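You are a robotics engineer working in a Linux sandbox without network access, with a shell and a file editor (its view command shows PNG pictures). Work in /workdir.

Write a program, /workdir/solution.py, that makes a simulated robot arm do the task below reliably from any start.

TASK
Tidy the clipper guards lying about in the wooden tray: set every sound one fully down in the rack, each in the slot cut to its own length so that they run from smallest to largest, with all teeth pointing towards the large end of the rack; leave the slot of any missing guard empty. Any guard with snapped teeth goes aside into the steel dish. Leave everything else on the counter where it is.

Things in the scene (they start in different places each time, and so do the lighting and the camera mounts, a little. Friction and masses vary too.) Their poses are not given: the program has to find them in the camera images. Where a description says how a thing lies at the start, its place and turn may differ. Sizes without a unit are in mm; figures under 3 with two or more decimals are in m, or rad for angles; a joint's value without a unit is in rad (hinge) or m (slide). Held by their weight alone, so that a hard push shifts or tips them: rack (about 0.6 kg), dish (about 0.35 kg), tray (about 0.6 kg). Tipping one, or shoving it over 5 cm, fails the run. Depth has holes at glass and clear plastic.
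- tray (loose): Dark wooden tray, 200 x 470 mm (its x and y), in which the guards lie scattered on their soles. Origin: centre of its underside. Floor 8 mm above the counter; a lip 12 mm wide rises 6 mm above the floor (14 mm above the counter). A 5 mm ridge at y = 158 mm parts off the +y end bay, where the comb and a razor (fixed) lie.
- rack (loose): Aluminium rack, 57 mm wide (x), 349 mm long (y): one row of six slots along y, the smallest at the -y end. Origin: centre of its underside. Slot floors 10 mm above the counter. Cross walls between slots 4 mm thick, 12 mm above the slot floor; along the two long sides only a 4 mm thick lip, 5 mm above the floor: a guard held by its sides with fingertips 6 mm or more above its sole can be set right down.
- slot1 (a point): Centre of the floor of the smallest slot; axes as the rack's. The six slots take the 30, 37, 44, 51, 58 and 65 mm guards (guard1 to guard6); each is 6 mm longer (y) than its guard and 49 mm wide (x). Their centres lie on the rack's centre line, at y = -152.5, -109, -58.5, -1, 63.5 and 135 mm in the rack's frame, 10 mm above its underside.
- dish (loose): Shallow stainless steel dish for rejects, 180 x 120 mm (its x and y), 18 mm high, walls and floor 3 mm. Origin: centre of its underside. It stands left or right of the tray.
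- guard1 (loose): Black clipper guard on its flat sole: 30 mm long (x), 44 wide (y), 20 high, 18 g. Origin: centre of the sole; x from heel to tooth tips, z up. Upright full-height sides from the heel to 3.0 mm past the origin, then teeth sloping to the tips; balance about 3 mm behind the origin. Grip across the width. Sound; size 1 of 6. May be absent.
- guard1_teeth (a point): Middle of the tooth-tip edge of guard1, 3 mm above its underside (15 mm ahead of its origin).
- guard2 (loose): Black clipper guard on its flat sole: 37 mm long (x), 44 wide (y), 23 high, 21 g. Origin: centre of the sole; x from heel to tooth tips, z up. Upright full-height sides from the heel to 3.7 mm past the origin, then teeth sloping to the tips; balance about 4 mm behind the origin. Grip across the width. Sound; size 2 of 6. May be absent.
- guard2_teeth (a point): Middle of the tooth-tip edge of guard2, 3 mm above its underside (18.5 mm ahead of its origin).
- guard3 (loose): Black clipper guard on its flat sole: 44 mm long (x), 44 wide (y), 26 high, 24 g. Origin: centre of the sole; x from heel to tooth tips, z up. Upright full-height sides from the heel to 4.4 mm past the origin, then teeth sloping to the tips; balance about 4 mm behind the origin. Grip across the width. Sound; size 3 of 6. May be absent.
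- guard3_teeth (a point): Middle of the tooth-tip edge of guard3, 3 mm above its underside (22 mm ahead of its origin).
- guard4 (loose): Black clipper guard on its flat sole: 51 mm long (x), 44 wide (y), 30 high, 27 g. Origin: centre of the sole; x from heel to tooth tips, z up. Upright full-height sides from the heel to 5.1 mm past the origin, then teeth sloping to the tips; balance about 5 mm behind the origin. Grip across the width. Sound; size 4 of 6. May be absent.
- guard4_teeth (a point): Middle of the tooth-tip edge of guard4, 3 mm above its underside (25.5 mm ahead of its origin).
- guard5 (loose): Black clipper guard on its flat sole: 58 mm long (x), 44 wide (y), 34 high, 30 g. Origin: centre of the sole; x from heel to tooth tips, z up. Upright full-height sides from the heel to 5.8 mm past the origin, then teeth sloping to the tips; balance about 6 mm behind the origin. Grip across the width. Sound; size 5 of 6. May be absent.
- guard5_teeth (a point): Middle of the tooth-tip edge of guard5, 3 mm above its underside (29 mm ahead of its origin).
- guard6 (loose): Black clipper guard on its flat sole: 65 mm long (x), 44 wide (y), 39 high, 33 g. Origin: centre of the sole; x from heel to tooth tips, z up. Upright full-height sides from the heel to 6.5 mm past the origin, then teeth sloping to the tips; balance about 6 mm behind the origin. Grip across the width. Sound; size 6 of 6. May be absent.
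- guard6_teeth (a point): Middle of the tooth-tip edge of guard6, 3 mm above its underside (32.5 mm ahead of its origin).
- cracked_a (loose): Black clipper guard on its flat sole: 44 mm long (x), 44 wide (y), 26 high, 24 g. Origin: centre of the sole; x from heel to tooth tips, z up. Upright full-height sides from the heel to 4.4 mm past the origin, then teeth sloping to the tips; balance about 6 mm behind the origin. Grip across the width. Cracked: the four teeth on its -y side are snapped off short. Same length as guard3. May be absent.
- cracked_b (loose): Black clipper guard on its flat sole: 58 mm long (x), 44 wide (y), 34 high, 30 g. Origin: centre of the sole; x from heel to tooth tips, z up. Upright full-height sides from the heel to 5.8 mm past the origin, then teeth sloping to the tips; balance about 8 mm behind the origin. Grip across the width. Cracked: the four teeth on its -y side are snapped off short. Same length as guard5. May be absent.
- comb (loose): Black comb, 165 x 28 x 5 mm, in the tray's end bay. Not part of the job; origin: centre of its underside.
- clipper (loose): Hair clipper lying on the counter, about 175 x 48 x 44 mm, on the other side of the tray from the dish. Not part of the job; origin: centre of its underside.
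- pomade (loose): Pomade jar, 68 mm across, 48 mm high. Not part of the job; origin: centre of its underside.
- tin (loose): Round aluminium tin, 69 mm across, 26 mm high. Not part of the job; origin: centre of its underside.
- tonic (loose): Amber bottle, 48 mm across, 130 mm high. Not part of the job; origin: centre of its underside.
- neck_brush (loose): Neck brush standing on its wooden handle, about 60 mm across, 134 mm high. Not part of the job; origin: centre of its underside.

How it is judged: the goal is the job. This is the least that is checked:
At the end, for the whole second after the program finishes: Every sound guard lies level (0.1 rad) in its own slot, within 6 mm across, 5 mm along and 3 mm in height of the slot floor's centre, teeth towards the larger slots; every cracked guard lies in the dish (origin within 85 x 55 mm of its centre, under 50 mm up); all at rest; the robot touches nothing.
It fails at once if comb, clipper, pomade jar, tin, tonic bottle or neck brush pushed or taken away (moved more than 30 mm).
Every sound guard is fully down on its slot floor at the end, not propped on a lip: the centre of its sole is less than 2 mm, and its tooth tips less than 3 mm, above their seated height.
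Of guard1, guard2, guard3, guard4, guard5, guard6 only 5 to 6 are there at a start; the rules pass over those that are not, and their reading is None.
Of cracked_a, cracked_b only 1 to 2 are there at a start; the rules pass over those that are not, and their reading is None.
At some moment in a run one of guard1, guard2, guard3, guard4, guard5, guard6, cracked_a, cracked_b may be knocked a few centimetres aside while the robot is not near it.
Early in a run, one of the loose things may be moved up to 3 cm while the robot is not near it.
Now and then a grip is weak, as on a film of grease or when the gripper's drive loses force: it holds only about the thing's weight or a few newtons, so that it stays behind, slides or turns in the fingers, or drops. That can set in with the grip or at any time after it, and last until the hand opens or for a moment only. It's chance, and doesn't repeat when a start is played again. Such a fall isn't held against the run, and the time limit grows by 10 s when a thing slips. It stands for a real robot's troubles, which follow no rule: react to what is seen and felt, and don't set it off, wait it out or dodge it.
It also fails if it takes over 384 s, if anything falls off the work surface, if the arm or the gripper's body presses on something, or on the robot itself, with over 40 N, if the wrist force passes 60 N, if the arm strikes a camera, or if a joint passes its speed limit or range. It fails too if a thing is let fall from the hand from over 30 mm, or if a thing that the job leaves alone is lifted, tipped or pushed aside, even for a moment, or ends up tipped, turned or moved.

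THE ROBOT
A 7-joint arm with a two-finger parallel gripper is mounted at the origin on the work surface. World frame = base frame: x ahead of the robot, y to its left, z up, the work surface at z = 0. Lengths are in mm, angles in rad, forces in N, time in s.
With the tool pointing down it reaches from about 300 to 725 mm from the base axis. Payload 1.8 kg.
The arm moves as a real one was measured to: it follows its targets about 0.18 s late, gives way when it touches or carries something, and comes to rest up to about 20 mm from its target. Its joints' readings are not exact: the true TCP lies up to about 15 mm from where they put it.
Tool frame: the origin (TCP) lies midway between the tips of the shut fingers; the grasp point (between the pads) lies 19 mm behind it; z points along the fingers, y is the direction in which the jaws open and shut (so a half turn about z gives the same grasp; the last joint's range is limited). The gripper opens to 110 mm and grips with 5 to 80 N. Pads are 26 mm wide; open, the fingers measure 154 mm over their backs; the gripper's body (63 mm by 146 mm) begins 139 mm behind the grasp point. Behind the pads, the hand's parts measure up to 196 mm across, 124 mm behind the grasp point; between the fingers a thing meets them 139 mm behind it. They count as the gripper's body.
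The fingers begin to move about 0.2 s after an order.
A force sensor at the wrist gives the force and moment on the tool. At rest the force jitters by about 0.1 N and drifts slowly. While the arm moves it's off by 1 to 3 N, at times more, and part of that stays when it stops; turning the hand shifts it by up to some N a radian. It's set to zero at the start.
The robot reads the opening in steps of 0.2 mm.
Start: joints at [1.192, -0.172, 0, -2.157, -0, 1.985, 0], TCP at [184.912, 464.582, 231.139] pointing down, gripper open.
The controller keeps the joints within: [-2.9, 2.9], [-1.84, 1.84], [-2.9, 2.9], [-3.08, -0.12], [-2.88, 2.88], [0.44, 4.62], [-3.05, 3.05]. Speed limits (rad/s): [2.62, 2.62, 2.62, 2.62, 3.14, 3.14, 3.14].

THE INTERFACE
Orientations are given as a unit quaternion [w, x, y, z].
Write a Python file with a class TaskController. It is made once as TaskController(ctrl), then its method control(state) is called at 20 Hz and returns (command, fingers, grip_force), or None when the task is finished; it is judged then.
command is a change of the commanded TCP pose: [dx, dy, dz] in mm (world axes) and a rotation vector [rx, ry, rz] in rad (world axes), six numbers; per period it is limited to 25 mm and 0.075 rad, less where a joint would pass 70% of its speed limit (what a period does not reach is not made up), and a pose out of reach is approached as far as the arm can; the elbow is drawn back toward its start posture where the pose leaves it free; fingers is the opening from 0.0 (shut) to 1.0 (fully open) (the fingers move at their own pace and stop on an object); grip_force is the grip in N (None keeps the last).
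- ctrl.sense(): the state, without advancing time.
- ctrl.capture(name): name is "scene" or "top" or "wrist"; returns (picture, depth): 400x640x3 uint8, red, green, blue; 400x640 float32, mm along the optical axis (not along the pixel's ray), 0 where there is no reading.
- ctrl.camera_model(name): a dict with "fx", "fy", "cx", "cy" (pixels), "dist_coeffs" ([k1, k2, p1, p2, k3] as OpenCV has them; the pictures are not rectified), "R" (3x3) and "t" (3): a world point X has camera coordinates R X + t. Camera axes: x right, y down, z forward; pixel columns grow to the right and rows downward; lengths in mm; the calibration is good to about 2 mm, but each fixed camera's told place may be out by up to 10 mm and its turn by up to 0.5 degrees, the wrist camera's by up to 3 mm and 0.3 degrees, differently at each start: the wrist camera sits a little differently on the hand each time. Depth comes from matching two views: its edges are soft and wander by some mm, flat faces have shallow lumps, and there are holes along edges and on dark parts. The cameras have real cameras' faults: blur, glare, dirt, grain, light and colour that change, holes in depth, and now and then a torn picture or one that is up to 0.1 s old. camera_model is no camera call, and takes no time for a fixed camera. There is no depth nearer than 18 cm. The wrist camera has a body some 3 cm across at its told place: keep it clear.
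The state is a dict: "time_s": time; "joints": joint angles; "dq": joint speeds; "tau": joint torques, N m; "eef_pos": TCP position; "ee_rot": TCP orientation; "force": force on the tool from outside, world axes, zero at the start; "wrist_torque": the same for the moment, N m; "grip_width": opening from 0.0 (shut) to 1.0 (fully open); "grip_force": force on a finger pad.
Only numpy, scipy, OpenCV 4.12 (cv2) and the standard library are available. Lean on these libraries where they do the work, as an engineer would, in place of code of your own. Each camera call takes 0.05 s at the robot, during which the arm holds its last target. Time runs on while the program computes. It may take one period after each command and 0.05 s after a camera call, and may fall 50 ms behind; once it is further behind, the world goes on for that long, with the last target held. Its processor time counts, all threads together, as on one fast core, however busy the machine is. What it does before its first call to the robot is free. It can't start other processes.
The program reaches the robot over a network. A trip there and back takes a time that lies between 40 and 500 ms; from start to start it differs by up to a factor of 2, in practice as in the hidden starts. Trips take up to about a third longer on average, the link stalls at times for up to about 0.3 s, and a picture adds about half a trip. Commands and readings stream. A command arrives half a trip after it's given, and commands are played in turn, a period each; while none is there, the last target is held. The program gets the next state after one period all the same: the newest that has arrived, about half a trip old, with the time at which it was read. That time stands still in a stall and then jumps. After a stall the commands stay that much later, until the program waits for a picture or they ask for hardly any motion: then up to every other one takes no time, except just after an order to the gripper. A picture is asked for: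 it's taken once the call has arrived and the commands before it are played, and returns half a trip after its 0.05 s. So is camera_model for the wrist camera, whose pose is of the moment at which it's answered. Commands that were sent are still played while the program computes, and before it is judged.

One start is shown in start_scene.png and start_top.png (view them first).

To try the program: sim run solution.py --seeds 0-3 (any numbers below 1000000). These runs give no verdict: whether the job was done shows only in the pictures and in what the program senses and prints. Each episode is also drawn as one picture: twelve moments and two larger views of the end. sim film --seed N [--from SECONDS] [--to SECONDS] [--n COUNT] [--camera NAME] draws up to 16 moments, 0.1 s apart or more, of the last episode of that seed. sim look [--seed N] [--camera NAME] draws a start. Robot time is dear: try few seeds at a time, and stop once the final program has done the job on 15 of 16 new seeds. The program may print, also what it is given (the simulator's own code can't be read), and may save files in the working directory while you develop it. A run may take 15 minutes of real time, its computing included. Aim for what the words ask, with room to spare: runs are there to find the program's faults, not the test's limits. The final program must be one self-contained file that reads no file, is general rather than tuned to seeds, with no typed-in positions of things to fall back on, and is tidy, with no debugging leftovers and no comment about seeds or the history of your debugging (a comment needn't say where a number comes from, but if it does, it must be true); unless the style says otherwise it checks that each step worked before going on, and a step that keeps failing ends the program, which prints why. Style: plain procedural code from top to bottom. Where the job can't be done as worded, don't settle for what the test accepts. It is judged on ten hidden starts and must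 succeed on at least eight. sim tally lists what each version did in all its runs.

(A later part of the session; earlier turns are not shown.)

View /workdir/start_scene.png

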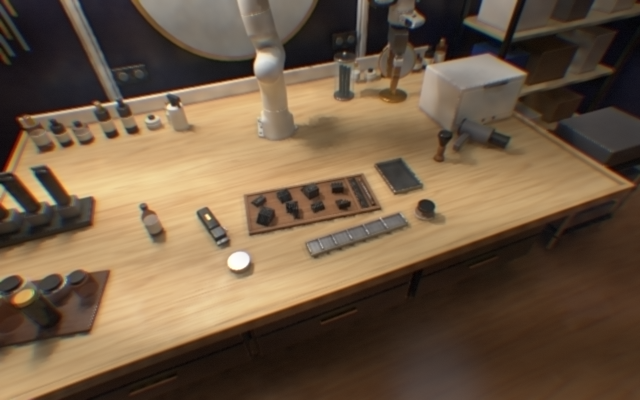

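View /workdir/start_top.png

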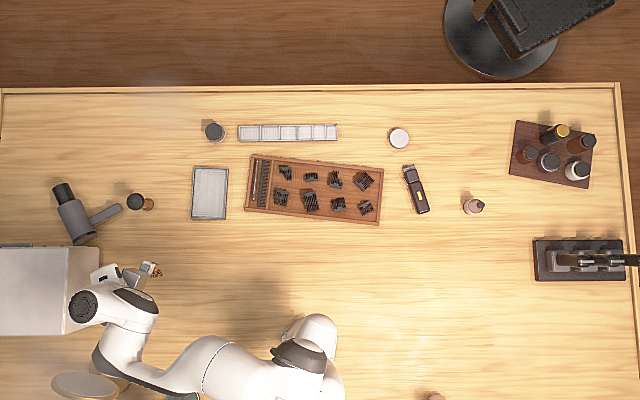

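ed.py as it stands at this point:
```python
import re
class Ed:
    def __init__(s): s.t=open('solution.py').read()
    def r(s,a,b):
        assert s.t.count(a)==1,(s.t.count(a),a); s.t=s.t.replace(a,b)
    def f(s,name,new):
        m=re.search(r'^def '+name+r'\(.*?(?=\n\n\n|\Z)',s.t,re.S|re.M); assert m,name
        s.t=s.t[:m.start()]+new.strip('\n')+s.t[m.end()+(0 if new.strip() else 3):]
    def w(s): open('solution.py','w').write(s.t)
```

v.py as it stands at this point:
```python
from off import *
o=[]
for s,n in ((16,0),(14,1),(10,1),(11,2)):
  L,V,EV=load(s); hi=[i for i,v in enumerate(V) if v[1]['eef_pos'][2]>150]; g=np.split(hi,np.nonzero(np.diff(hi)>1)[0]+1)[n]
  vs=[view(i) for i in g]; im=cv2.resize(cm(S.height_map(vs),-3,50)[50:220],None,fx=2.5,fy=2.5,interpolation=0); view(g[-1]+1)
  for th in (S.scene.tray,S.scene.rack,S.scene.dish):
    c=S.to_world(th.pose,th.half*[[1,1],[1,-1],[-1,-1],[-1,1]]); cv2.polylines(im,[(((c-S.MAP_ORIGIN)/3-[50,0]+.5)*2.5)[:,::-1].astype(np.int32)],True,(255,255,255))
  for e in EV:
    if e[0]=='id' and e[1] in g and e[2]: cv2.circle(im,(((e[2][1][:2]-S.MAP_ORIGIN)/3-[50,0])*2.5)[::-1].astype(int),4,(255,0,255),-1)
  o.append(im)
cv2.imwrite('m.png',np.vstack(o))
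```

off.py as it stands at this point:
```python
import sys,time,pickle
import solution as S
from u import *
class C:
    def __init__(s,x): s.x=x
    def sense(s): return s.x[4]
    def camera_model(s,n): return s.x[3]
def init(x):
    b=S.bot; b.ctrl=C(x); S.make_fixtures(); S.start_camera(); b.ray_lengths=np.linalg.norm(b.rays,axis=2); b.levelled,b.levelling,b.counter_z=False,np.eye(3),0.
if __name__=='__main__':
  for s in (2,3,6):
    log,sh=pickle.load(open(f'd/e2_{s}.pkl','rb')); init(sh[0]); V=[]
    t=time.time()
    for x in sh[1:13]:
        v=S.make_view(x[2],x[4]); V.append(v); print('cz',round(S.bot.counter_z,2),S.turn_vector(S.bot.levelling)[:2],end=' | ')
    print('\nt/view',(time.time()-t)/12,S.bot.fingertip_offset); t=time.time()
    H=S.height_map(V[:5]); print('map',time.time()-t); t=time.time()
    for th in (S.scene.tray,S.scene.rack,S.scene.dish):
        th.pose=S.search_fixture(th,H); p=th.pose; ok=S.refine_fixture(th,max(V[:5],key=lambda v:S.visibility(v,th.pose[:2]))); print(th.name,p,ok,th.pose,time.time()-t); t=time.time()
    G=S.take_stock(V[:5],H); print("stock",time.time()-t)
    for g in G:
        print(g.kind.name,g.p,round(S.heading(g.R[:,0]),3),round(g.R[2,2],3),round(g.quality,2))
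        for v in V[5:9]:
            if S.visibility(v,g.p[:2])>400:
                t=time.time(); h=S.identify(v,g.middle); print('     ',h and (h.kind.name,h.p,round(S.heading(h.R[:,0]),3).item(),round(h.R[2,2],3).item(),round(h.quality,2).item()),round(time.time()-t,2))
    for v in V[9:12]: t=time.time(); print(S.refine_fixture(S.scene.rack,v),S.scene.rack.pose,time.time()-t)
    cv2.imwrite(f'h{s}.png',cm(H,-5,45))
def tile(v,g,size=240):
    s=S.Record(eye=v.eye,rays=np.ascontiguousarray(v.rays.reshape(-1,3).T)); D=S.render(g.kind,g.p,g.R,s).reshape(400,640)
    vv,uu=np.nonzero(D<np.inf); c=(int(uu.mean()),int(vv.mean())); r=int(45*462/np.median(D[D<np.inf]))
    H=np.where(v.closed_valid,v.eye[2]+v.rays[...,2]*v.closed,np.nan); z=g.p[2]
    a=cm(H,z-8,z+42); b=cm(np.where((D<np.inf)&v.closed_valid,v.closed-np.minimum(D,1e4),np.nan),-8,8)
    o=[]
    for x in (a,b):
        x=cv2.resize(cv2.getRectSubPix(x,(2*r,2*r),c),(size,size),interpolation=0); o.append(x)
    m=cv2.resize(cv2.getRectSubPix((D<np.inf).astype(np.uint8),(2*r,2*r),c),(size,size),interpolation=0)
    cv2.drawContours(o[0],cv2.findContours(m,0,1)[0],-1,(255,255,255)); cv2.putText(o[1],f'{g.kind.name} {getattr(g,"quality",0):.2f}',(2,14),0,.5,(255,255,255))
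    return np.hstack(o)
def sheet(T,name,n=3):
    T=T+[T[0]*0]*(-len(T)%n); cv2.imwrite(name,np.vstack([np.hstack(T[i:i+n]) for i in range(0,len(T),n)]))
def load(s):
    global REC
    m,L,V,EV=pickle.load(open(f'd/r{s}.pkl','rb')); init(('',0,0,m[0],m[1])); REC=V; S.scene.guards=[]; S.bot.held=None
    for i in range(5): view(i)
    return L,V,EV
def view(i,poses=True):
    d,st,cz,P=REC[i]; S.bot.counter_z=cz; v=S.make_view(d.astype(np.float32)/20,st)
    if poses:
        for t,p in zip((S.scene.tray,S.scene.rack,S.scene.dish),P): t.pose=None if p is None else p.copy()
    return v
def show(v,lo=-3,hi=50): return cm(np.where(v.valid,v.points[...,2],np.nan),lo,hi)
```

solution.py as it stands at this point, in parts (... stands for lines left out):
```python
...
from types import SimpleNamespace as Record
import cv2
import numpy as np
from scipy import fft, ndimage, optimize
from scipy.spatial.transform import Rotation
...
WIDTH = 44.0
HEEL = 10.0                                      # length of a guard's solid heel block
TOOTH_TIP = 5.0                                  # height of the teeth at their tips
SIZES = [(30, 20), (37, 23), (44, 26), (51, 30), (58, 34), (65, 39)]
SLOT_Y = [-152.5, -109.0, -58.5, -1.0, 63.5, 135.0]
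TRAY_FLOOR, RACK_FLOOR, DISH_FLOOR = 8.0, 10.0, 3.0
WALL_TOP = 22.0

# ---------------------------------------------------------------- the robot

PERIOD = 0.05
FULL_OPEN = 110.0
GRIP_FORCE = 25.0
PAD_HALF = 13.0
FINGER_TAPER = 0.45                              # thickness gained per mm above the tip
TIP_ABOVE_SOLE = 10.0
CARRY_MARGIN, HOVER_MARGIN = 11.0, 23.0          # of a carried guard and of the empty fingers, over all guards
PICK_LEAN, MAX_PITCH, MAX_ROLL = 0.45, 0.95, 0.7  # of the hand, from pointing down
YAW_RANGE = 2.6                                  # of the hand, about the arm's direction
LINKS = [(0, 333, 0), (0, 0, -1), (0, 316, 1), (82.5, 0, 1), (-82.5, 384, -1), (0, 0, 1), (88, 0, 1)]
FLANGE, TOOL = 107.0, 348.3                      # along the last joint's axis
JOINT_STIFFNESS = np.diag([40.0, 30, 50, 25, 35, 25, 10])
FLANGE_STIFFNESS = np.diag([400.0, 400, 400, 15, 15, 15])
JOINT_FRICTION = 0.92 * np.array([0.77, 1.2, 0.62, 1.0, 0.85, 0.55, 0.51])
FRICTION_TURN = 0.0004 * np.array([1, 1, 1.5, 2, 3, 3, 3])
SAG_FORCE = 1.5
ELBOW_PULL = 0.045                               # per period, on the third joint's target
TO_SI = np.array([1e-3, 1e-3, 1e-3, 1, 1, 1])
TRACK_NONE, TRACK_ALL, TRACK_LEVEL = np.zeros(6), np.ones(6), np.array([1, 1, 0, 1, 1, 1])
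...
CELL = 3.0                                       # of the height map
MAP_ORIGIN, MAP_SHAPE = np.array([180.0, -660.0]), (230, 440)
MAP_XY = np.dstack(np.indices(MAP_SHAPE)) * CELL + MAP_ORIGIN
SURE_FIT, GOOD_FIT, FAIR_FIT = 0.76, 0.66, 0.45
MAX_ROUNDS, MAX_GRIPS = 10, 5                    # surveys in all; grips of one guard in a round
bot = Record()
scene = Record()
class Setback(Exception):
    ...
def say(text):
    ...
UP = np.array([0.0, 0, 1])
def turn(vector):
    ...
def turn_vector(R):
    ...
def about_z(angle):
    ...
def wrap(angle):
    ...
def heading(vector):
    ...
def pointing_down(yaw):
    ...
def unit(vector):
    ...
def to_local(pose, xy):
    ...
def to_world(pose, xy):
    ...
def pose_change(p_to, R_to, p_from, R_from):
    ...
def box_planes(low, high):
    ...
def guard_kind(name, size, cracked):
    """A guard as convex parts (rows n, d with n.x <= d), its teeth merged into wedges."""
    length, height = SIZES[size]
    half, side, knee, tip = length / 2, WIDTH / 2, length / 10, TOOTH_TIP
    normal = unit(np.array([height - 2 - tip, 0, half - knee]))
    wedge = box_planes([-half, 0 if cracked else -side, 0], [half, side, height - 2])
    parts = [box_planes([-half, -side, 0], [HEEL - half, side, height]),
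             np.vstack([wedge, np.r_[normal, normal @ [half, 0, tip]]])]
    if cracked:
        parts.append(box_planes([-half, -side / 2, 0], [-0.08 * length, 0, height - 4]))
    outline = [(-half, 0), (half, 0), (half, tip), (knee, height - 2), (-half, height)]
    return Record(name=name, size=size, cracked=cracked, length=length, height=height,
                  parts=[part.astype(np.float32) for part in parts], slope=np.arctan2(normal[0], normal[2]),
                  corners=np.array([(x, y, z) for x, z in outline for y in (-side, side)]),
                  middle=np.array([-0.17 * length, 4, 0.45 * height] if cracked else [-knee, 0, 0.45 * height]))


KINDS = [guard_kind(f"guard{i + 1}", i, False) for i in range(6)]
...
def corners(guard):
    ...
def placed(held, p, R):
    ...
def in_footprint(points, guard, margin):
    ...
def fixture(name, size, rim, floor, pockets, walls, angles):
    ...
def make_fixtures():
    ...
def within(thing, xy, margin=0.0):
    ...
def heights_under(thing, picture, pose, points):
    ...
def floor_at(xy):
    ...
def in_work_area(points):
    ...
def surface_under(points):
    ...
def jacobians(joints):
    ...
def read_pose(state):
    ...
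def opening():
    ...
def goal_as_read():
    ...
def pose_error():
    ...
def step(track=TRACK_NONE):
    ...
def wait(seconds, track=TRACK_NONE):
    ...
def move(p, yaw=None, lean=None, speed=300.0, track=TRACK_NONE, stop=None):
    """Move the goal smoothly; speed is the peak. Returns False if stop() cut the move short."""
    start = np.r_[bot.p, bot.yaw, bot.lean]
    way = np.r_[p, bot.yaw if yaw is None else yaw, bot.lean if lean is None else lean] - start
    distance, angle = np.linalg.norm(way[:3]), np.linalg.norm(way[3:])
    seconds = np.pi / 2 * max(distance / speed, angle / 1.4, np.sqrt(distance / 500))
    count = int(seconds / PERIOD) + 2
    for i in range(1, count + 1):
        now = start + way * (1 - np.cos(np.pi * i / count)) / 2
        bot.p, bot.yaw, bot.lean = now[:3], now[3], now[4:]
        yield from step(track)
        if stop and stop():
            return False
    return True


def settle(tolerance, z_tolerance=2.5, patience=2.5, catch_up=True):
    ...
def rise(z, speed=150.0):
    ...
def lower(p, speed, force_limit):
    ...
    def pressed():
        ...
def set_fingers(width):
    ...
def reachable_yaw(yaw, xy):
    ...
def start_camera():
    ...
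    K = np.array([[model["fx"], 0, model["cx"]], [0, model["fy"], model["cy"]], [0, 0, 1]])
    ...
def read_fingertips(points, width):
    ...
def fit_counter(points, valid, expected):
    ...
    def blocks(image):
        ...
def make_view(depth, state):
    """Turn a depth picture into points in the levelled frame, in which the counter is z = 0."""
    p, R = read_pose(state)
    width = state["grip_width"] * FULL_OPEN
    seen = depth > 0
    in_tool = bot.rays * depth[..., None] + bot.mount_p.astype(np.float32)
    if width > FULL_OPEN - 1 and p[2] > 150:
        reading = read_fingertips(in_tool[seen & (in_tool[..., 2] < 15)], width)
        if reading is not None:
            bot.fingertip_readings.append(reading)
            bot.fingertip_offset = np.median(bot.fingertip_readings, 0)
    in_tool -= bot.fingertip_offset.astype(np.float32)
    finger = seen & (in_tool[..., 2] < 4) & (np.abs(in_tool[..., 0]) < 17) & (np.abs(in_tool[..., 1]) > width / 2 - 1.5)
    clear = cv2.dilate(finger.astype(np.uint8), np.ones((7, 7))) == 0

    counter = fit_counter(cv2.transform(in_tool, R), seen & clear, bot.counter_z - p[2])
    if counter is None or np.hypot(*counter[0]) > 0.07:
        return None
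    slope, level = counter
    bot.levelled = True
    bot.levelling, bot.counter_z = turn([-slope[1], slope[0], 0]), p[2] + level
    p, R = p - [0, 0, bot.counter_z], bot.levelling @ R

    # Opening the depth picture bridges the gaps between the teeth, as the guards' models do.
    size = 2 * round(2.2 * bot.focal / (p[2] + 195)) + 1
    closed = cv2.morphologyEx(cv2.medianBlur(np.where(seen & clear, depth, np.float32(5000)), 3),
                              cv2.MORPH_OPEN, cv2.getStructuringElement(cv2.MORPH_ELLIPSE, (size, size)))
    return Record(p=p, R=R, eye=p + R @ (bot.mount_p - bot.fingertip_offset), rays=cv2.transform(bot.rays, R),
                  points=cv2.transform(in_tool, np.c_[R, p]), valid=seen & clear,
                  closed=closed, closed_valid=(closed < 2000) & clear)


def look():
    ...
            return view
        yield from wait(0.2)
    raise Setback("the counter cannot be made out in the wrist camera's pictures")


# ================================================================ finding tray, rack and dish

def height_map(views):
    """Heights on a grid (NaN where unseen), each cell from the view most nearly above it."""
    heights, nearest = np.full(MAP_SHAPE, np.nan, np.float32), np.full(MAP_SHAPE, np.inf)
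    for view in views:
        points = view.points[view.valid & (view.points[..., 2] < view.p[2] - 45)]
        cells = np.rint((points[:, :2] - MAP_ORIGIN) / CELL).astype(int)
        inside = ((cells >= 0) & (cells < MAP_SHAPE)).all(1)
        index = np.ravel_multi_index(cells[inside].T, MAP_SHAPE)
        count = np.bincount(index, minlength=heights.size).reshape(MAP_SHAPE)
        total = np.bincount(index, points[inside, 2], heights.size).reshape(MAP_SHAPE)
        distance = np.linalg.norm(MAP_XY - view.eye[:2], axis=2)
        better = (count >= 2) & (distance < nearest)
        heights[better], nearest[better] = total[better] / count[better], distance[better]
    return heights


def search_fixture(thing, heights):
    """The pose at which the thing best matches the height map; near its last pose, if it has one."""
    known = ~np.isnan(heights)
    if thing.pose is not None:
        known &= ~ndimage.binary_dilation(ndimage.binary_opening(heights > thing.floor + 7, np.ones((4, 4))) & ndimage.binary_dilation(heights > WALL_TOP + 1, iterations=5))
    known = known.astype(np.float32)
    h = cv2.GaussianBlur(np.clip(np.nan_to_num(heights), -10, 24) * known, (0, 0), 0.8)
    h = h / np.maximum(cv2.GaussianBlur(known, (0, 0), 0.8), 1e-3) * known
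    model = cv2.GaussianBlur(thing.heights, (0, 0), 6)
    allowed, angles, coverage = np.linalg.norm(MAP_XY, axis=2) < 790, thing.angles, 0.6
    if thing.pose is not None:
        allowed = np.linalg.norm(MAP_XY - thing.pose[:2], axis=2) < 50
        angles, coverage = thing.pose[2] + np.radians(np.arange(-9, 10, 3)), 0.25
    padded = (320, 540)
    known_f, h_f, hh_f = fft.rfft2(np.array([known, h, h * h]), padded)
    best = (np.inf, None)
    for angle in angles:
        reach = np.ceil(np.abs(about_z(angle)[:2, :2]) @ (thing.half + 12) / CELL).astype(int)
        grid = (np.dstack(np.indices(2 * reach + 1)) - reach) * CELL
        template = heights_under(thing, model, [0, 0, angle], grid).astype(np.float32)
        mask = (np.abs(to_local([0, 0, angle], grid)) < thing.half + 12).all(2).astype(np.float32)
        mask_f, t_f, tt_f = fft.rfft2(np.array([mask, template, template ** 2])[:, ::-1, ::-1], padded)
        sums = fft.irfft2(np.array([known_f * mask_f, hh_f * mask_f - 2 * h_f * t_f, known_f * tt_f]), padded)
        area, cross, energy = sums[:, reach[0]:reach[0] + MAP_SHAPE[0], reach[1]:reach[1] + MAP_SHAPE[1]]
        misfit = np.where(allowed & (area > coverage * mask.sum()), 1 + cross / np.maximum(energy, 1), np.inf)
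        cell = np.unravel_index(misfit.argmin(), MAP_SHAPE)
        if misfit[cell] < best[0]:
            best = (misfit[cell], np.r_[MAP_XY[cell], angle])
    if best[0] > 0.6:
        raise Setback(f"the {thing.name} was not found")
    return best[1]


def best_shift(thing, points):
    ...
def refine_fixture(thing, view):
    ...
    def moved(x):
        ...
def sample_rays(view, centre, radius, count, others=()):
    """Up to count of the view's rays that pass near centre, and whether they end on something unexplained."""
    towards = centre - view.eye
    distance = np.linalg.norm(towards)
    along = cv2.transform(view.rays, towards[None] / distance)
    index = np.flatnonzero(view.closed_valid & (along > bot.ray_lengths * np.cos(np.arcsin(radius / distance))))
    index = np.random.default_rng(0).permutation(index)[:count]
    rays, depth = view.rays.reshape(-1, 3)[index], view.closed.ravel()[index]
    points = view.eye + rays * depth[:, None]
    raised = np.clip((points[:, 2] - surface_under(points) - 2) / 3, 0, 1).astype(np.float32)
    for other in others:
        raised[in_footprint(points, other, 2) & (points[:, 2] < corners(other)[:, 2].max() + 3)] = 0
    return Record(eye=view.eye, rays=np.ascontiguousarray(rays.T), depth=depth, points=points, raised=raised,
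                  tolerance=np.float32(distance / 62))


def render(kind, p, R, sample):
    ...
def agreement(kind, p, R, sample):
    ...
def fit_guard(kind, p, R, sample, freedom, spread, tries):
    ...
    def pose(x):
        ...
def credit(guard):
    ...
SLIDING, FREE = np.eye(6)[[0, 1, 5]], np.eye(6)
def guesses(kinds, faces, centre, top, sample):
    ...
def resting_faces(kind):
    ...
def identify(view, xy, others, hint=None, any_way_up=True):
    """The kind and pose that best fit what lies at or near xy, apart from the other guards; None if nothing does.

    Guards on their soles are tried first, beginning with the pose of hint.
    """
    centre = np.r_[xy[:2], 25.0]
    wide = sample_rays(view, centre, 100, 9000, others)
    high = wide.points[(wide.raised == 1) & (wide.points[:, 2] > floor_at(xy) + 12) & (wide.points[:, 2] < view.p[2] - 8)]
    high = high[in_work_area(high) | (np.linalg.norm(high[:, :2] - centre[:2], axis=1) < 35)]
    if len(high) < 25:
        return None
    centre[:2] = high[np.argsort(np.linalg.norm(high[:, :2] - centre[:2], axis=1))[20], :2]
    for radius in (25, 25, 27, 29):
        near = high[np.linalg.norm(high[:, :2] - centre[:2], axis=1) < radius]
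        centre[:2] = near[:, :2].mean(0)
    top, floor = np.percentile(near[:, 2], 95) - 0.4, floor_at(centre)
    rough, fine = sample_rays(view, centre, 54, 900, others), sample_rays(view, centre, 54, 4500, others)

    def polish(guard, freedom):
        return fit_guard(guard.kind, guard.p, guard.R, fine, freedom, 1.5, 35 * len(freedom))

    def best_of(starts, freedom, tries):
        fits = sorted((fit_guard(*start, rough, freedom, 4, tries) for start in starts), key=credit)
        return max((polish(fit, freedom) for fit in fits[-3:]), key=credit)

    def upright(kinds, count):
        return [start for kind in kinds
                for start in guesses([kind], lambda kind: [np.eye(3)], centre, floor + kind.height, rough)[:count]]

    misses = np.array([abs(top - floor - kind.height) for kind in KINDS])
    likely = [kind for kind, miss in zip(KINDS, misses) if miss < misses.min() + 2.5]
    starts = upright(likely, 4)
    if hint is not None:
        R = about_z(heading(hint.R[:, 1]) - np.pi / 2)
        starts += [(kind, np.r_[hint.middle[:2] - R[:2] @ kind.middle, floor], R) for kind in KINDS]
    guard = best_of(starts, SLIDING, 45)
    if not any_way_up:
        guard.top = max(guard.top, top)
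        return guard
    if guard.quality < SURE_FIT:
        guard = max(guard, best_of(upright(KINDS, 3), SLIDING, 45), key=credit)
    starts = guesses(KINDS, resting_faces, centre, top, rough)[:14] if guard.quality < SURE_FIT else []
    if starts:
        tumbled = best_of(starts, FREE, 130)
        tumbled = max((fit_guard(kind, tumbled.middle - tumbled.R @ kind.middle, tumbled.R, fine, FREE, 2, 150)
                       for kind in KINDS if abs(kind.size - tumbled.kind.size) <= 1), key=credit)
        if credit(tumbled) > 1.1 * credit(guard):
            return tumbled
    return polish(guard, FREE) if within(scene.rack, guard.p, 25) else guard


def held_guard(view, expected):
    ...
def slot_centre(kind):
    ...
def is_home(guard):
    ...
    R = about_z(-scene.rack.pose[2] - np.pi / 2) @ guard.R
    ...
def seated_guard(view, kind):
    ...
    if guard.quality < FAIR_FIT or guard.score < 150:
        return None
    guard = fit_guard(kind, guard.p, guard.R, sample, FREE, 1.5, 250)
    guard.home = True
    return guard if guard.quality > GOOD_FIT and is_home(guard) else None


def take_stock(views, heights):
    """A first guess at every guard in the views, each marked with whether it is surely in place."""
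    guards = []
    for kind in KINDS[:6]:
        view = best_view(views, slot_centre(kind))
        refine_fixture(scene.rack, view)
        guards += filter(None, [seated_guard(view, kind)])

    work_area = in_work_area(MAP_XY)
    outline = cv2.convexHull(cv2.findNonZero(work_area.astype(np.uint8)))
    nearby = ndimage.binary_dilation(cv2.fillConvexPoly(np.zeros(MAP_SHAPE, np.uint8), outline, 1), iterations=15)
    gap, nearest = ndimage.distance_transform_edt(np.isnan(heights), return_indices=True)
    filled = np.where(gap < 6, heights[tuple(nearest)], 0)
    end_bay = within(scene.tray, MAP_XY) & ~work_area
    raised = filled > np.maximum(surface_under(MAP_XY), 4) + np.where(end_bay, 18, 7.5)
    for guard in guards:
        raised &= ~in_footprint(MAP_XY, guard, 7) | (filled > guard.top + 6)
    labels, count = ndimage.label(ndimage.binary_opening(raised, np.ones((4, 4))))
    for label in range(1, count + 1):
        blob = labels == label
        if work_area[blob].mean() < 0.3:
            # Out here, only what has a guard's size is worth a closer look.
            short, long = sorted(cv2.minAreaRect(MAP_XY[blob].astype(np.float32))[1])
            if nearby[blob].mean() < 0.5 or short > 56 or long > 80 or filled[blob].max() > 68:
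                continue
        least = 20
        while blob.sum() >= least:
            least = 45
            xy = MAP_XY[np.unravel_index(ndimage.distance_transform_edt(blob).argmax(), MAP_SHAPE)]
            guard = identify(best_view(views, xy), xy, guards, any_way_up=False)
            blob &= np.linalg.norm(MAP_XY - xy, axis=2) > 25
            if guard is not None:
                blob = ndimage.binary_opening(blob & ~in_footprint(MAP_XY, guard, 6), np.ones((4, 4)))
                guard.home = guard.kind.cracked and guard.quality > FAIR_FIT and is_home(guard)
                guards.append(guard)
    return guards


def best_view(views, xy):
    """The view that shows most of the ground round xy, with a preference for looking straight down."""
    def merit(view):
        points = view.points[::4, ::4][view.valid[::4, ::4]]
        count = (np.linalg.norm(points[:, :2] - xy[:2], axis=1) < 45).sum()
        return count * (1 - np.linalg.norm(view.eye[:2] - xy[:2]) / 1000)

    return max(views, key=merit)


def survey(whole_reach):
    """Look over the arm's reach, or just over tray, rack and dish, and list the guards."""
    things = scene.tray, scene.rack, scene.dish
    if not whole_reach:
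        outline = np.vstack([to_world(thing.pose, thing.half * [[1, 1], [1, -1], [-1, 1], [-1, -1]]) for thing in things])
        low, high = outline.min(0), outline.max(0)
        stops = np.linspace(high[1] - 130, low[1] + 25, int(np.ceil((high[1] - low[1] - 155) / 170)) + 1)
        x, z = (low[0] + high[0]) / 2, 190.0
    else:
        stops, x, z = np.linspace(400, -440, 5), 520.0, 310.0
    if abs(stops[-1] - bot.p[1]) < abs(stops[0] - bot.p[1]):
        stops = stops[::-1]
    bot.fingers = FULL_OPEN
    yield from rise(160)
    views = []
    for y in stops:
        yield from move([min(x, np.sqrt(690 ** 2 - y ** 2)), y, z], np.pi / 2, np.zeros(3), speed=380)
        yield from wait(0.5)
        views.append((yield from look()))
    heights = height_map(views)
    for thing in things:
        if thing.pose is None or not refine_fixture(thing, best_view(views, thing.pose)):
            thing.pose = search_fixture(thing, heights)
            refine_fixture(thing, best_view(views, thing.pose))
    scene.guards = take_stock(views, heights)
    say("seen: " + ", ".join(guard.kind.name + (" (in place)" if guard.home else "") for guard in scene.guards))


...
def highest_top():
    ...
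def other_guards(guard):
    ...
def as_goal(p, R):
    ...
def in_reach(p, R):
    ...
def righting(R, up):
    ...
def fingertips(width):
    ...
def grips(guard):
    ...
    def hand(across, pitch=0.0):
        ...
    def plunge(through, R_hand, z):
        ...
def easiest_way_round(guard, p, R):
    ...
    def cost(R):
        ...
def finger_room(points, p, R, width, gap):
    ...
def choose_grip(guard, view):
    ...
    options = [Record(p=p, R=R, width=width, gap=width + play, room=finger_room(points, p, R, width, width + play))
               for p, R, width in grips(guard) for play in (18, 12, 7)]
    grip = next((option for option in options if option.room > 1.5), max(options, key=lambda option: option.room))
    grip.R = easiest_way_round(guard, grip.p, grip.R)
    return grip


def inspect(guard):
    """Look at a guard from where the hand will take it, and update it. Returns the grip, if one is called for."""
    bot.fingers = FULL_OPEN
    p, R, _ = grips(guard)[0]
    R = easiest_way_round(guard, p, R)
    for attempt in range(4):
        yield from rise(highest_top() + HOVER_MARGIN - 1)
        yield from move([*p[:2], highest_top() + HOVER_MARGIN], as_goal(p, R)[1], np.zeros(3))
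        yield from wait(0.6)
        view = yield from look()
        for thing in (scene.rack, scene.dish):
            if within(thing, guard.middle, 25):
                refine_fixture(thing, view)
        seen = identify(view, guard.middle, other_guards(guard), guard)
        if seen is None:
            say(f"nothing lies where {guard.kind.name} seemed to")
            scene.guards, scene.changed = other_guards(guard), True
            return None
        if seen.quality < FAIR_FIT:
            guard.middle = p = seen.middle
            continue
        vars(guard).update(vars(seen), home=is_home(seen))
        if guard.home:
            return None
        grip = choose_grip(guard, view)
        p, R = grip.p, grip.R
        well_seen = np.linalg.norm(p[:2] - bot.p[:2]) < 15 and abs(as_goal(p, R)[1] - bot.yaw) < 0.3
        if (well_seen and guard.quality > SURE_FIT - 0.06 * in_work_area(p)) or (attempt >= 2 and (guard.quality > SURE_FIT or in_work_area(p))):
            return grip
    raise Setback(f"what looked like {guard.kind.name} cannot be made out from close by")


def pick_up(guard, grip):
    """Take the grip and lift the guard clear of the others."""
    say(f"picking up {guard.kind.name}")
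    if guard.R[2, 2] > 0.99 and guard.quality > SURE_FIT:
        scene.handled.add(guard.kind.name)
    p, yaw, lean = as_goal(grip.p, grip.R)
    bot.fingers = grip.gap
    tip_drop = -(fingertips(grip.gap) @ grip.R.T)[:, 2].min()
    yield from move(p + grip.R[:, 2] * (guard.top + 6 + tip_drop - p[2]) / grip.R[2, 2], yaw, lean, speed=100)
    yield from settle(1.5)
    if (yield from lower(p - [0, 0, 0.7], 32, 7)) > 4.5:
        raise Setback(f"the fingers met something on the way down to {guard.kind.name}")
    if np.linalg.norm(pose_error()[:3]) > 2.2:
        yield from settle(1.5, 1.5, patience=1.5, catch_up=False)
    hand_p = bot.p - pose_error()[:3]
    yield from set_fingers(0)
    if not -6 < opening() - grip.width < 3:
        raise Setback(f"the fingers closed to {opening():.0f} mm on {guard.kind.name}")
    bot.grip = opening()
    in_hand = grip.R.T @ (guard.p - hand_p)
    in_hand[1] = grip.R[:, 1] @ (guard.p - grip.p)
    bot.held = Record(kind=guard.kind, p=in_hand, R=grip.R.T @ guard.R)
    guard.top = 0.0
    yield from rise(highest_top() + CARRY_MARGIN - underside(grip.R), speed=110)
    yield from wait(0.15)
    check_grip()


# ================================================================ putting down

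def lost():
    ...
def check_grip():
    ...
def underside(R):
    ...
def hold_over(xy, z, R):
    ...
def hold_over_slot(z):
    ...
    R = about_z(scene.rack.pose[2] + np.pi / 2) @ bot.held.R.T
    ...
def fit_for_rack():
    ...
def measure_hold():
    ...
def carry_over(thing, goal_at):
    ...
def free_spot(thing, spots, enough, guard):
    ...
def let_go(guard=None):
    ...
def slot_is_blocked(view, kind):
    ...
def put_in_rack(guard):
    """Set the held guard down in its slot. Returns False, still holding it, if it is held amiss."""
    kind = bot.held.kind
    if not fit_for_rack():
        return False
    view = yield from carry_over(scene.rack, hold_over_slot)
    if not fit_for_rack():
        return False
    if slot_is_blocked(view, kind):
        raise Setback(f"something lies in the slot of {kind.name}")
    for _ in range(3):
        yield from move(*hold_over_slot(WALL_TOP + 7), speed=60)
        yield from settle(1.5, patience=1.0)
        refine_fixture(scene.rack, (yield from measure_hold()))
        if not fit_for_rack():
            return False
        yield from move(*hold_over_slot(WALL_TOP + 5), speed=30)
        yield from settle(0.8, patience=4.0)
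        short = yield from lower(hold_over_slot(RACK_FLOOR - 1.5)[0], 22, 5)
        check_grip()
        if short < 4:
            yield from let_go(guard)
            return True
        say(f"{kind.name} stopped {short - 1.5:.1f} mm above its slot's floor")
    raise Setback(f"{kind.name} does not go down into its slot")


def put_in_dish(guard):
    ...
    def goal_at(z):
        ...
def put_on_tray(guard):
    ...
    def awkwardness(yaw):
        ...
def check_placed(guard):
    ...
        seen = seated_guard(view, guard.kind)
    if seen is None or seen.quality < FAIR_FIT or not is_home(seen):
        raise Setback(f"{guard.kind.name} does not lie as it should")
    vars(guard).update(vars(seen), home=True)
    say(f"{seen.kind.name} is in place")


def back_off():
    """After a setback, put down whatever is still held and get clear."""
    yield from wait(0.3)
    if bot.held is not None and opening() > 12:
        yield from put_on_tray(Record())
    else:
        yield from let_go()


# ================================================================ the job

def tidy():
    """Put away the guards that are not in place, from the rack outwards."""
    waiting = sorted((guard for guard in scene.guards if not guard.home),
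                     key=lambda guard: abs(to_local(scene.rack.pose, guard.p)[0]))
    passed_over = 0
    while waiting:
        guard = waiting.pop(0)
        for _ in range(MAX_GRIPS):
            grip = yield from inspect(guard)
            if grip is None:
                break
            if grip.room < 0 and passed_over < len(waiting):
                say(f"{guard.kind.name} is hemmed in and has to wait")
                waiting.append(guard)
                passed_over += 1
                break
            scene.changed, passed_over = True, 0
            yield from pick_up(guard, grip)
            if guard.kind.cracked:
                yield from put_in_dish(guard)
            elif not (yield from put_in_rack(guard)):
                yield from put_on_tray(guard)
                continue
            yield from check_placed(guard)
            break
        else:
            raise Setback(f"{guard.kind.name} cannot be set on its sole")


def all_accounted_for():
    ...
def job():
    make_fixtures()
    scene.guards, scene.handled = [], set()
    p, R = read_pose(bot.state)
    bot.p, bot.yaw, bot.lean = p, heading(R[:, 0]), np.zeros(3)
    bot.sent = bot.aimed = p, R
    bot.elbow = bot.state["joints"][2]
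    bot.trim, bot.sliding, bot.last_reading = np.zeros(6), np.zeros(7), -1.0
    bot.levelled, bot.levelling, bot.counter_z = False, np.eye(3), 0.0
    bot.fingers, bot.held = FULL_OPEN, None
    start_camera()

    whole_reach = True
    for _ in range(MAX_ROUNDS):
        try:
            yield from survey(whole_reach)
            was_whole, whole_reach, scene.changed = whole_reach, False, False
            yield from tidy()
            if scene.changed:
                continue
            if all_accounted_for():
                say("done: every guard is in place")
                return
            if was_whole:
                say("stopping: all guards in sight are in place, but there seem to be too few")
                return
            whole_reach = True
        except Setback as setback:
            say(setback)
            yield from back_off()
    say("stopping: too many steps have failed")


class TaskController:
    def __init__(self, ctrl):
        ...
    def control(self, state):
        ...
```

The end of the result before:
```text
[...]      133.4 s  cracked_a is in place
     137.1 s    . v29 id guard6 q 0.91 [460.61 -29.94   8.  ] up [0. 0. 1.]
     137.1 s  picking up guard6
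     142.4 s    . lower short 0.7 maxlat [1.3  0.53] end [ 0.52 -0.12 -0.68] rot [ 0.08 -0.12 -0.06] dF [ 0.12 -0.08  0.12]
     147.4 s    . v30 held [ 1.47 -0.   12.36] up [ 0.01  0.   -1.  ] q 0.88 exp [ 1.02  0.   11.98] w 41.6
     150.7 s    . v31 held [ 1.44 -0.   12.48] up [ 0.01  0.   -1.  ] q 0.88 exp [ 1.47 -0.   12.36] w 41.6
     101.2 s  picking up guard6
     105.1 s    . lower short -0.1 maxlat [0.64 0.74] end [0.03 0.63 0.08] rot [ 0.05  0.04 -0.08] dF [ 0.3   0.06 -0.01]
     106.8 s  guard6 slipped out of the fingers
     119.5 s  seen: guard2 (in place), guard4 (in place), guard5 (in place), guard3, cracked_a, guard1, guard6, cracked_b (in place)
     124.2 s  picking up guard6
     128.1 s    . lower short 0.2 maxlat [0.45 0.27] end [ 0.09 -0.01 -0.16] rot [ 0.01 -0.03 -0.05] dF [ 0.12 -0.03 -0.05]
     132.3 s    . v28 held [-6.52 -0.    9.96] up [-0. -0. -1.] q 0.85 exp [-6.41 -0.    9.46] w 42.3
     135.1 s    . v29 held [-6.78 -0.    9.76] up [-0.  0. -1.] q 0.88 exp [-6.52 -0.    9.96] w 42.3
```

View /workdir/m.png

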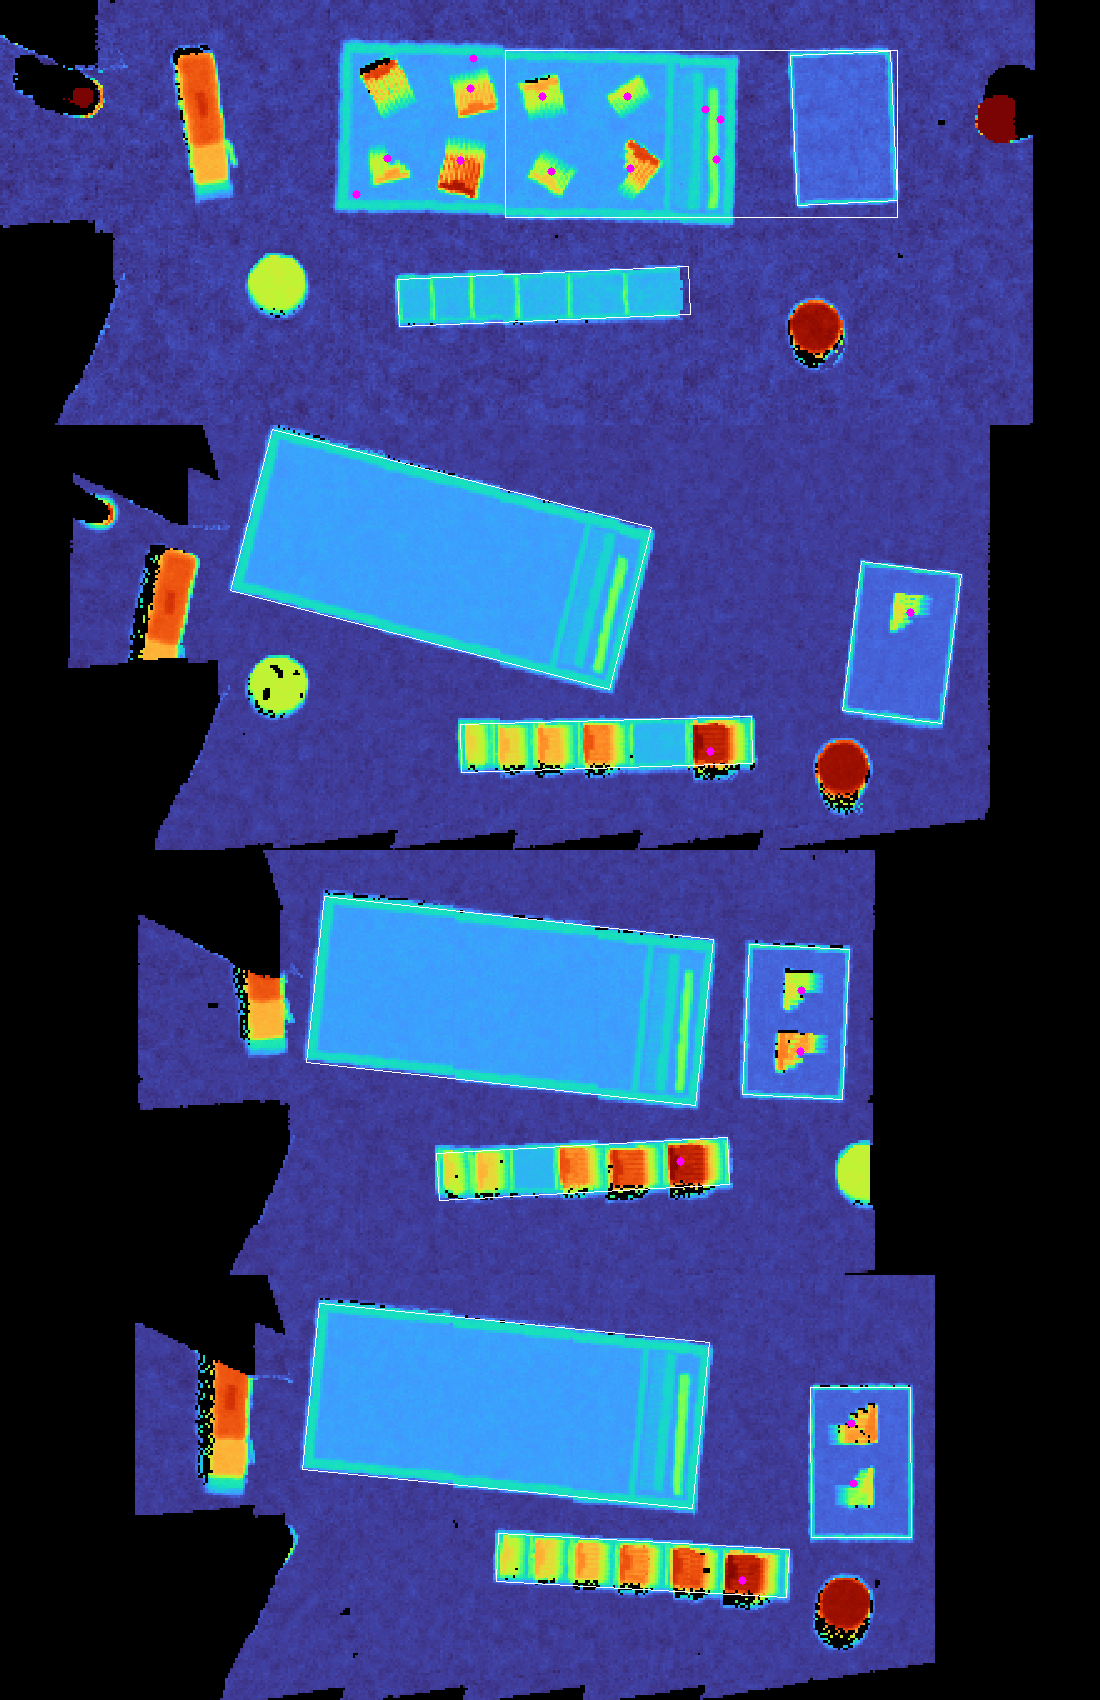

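```bash
cd /workdir; export OMP_NUM_THREADS=1 OPENBLAS_NUM_THREADS=1; python3 - <<'E'
from ed import Ed
e=Ed()
e.r("""        parts.append(box_planes([-half, -side / 2, 0], [-0.08 * length, 0, height - 4]))
""","""        parts.append(box_planes([-half, -side / 2, 0], [-0.08 * length, 0, height - 3]))
        parts.append(box_planes([-half, -side, 0], [-0.19 * length, 0, height - 3]))
""")
# tops
e.r("""    return Record(p=p, R=R, eye=p + R @ (bot.mount_p - bot.fingertip_offset), rays=cv2.transform(bot.rays, R),
                  points=cv2.transform(in_tool, np.c_[R, p]), valid=seen & clear,
                  closed=closed, closed_valid=(closed < 2000) & clear)""","""    bridged_valid = (bridged < 2000) & clear
    no_edge = cv2.morphologyEx(bridged, cv2.MORPH_GRADIENT, np.ones((3, 3))) < bridged * 5 / bot.focal
    return Record(p=p, R=R, eye=p + R @ (bot.mount_p - bot.fingertip_offset), rays=cv2.transform(bot.rays, R),
                  points=cv2.transform(in_tool, np.c_[R, p]), valid=seen & clear,
                  bridged=bridged, bridged_valid=bridged_valid, solid=bridged_valid & no_edge)""")
e.r("""    closed = cv2.morphologyEx(cv2.medianBlur(np.where(seen & clear, depth, np.float32(5000)), 3),
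                              cv2""","""    bridged = cv2.morphologyEx(cv2.medianBlur(np.where(seen & clear, depth, np.float32(5000)), 3),
                               cv2""")
e.r("view.closed_valid","view.bridged_valid");e.r("view.closed.ravel","view.bridged.ravel")
e.r('''def height_map(views):
    """Heights on a grid (NaN where unseen), each cell from the view most nearly above it."""''','''def solid_points(view):
    """The points on the things' faces, without those that the camera smears across their edges."""
    return view.eye + view.rays[view.solid] * view.bridged[view.solid][:, None]


def height_map(views, points_of=lambda view: view.points[view.valid]):
    """Heights on a grid (NaN where unseen), each cell from the view most nearly above it."""''')
e.r("        points = view.points[view.valid & (view.points[..., 2] < view.p[2] - 45)]\n","        points = points_of(view)\n        points = points[points[:, 2] < view.p[2] - 45]\n")
i=e.t.index("    known = ~np.isnan(heights)\n"); j=e.t.index("    h = cv2.GaussianBlur(np.clip(np.nan_to_num")
e.t=e.t[:i]+"""    broad = ndimage.binary_opening(heights > TRAY_FLOOR + 7.5, np.ones((4, 4)))
    known = (~np.isnan(heights) & ~ndimage.binary_dilation(broad)).astype(np.float32)
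"""+e.t[j:]
e.r("    if best[0] > 0.6:","    thing.dbg=best[0]\n    if best[0] > 0.6:")
e.r("def take_stock(views, heights):","def take_stock(views):")
e.r("take_stock(views, heights)","take_stock(views)")
i=e.t.index("    gap, nearest = ndimage.distance_transform_edt(np.isnan"); j=e.t.index("def best_view")
e.t=e.t[:i]+'''    heights = height_map(views, solid_points)
    end_bay = within(scene.tray, MAP_XY) & ~work_area
    raised = heights > np.maximum(surface_under(MAP_XY), 4) + np.where(end_bay, 18, 7.5)
    for guard in guards:
        raised &= ~in_footprint(MAP_XY, guard, 7) | (heights > guard.top + 8)
    raised = ndimage.binary_fill_holes(ndimage.binary_closing(raised, np.ones((3, 3))))
    labels, count = ndimage.label(ndimage.binary_opening(raised, np.ones((4, 4))))
    for label in range(1, count + 1):
        blob = labels == label
        if work_area[blob].mean() < 0.3:
            # Out here, only what has a guard's size is worth a closer look.
            centre, size, _ = cv2.minAreaRect(MAP_XY[blob].astype(np.float32))
            if (nearby[blob].mean() < 0.5 or min(size) > 54 or max(size) > 78 or np.nanmax(heights[blob]) > 68
                    or any(np.linalg.norm(centre - xy) < 40 for xy in scene.not_guards)):
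                continue
        least = 20
        while blob.sum() >= least:
            print('blob',blob.sum(),end=' ')
            least = 45
            xy = MAP_XY[np.unravel_index(ndimage.distance_transform_edt(blob).argmax(), MAP_SHAPE)]
            guard = identify(best_view(views, xy), xy, guards, any_way_up=False)
            blob &= np.linalg.norm(MAP_XY - xy, axis=2) > 25
            if guard is not None:
                blob = ndimage.binary_opening(blob & ~in_footprint(MAP_XY, guard, 6), np.ones((4, 4)))
                guard.home = guard.kind.cracked and guard.quality > FAIR_FIT and is_home(guard)
                guards.append(guard)
    return guards


'''+e.t[j:]
e.r("""            thing.pose = search_fixture(thing, heights)
            refine_fixture(thing, best_view(views, thing.pose))
""","""            thing.pose = search_fixture(thing, heights)
            if not any(refine_fixture(thing, view) for view in [best_view(views, thing.pose)] + views):
                thing.pose = None
                raise Setback(f"the {thing.name} was not found")
""")
e.r("    if not whole_reach:\n","    if not whole_reach and all(thing.pose is not None for thing in things):\n")
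# unexplained points must be solid
e.r("""    return Record(eye=view.eye, rays=np.ascontiguousarray(rays.T), depth=depth, points=points, raised=raised,
""","""    return Record(eye=view.eye, rays=np.ascontiguousarray(rays.T), depth=depth, points=points, raised=raised,
                  solid=view.solid.ravel()[index], """);e.r(",                   tolerance",", tolerance")
e.r("    high = wide.points[(wide.raised == 1) & (wide.points[:, 2] > floor_at(xy) + 12) & (wide.points[:, 2] < view.p[2] - 8)]\n","    high = wide.points[wide.solid & (wide.raised == 1)]\n    high = high[(high[:, 2] > floor_at(xy) + 12) & (high[:, 2] < view.p[2] - 8)]\n")
e.r('''def inspect(''','''def part_of_something_larger(guard, view):
    points = solid_points(view)
    points = points[np.abs(points[:, 2] - guard.top) < 8]
    inside = in_footprint(points, guard, 4).sum()
    return in_footprint(points, guard, 14).sum() - inside > 0.08 * inside


def inspect(''')
e.r("""        if seen is None:
            say(f"nothing lies where {guard.kind.name} seemed to")
            scene.guards, scene.changed = other_guards(guard), True
            return None
""","""        if seen is None:
            say(f"nothing lies where {guard.kind.name} seemed to")
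            scene.guards, scene.changed = other_guards(guard), True
            return None
        if not in_work_area(seen.middle) and (seen.quality < GOOD_FIT or part_of_something_larger(seen, view)):
            say(f"what looked like {guard.kind.name} is something else")
            scene.guards = other_guards(guard)
            scene.not_guards.append(guard.middle[:2])
            return None
""")
e.r("if (well_seen and guard.quality > SURE_FIT - 0.06 * in_work_area(p)) or (attempt >= 2 and (guard.quality > SURE_FIT or in_work_area(p))):","if (well_seen and guard.quality > GOOD_FIT) or attempt >= 2:")
e.r("scene.guards, scene.handled = [], set()","scene.guards, scene.handled, scene.not_guards = [], set(), []")
e.r('''    """Take the grip and lift the guard clear of the others."""''','''    """Take the grip and lift the guard clear of the others. Returns whether it came along."""''')
e.r("""    guard.top = 0.0
    yield from rise(highest_top() + CARRY_MARGIN - underside(grip.R), speed=110)
    yield from wait(0.15)
    check_grip()
""","""    yield from rise(highest_top() + CARRY_MARGIN - underside(grip.R), speed=110)
    yield from wait(0.15)
    if lost():
        say(f"{guard.kind.name} stayed behind")
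        yield from let_go()
    return bot.held is not None
""")
e.r("            yield from pick_up(guard, grip)\n","            if not (yield from pick_up(guard, grip)):\n                continue\n")
e.r("""        if short < 4:
            yield from let_go(guard)
            return True
""","""        if short < 4:
            yield from let_go(guard)
            return True
        if short > 16:
            break
""")
e.r("""        if stop and stop():
            return False
    return True""","""        if np.linalg.norm(bot.state["force"]) > BUMP_FORCE and way[2] < 0.9 * distance:
            bot.p = bot.p - pose_error()[:3] + 5 * UP
            raise Setback("the hand bumped into something")
        if stop and stop():
            break""")
e.r("speed is the peak. Returns False if stop() cut the move short.","speed is the peak, and stop() may cut the move short.")
e.r("GRIP_FORCE = 25.0\n","GRIP_FORCE = 25.0\nBUMP_FORCE = 18.0\n")
e.r("""        try:
            yield from survey(whole_reach)""","""        try:
            yield from back_off()
            yield from survey(whole_reach)""")
e.r("""            say(setback)
            yield from back_off()
""","""            say(setback)
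""")
e.f("back_off",'''
def back_off():
    """Put down whatever a setback has left in the hand, and get clear."""
    if bot.fingers == FULL_OPEN:
        return
    yield from wait(0.3)
    if bot.held is not None and opening() > 12:
        yield from put_on_tray(Record())
    else:
        yield from let_go()
''')
e.w()
E
sed -i 's/v.closed_valid/v.bridged_valid/g; s/v.closed/v.bridged/g; s/S.bot.held=None/S.bot.held=None; S.scene.not_guards=[]/' off.py
cat > v.py <<'E'
from off import *
qs=[]
for s in (2,3,4,5,6,7,8,9,10,11,12,13,14,15,16):
  L,V,EV=load(s); hi=[i for i,v in enumerate(V) if v[1]['eef_pos'][2]>150]; groups=np.split(hi,np.nonzero(np.diff(hi)>1)[0]+1)
  for n,g in enumerate(groups[:1 if s==16 else 3]):
    vs=[view(i) for i in g[:6]]; H=S.height_map(vs)
    for th in (S.scene.tray,S.scene.rack,S.scene.dish):
        if th.pose is None or not S.refine_fixture(th,S.best_view(vs,th.pose)):
            th.pose=S.search_fixture(th,H); ok=S.refine_fixture(th,S.best_view(vs,th.pose)); print(th.name,round(float(th.dbg),2),ok,end=' ')
    G=S.take_stock(vs); print('\n  ',s,' '.join(g.kind.name+'*'*bool(g.home) for g in G))
  for e in EV:
    if s<16 and e[0]=='id' and e[2] and 'crack' in e[2][0] and e[2][3]>.6 and V[e[1]][1]['eef_pos'][2]<130:
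        v=view(e[1]); g=S.identify(v,e[2][1][:2],[]); qs.append((e[2][3],g.quality)); assert g.kind.name==e[2][0]
print(np.mean(qs,0),np.min(qs,0))
E
python3 v.py | sed 's/blob //g; s/guard/g/g'; sed -i "/print('blob'/d; /thing.dbg/d" solution.py
```

```text
tray 0.05 True rack 0.04 True dish 0.23 True 112 254 225 175 132 143 289 
   2 g1 g5 g4 g3 cracked_a g2 g6
127 303 
   2 g1* g2* g3* g4* g5* cracked_a* g6
127 297 
   2 g1* g2* g3* g4* g5* cracked_a* g6
tray 0.04 True rack 0.03 True dish 0.12 True 128 110 299 250 225 191 167 
   3 cracked_a g1 g6 g5 g4 g3 cracked_b
171 138 
   3 g1* g3* g4* g5* g6* cracked_b cracked_a*
tray 0.04 True rack 0.04 True dish 0.12 True 214 115 180 118 167 290 262 145 
   4 g4 g1 g3 cracked_a cracked_b g6 g5 g2
119 169 118 
   4 g2* g3* g4* g5* g6* g1 cracked_b* cracked_a*
168 109 
   4 g1* g2* g3* g4* g5* g6* cracked_b* cracked_a*
tray 0.08 True rack 0.04 True dish 0.11 True 301 251 165 179 122 224 133 
   5 g6 g5 g2 g3 g1 g4 cracked_a
132 
   5 g1* g2* g3* g4* g5* g6* cracked_a*
tray 0.05 True rack 0.05 True dish 0.19 True 127 245 210 290 194 169 296 
   6 cracked_a g5 g4 g6 g2 g2 g6
125 286 
   6 g2* g3* g4* g5* g6* cracked_a* g6
tray 0.06 True rack 0.05 True dish 0.13 True 192 188 139 132 309 255 221 124 
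   7 g3 cracked_b g2 cracked_a g6 g5 g4 g1
117 120 177 
   7 g2* g3* g4* g5* g6* cracked_a* g1 cracked_b*
tray 0.07 True rack 0.06 True dish 0.14 True 172 181 107 151 292 268 239 124 
   8 cracked_b g3 g1 g2 g6 g5 g4 cracked_a
185 200 165 111 299 266 235 121 
   8 cracked_b g3 g2 g1 g6 g5 g4 cracked_a
122 181 188 170 106 239 260 
   8 g6* cracked_a* cracked_b g3 g2 g1 g4 g5
tray 0.08 True rack 0.07 True dish 0.12 True 250 296 128 180 183 157 236 
   9 g5 g6 cracked_a g2 cracked_b g2 g4
264 518 182 134 191 152 
   9 g4* g5 g6 cracked_b cracked_a g3 g2
127 171 
   9 g2* g3* g4* g5* g6* cracked_a* cracked_b*
Traceback (most recent call last):
  File "/workdir/v.py", line 13, in <module>
    v=view(e[1]); g=S.identify(v,e[2][1][:2],[]); qs.append((e[2][3],g.quality)); assert g.kind.name==e[2][0]
                                                                                         ^^^^^^^^^^^^^^^^^^^^
AssertionError
```

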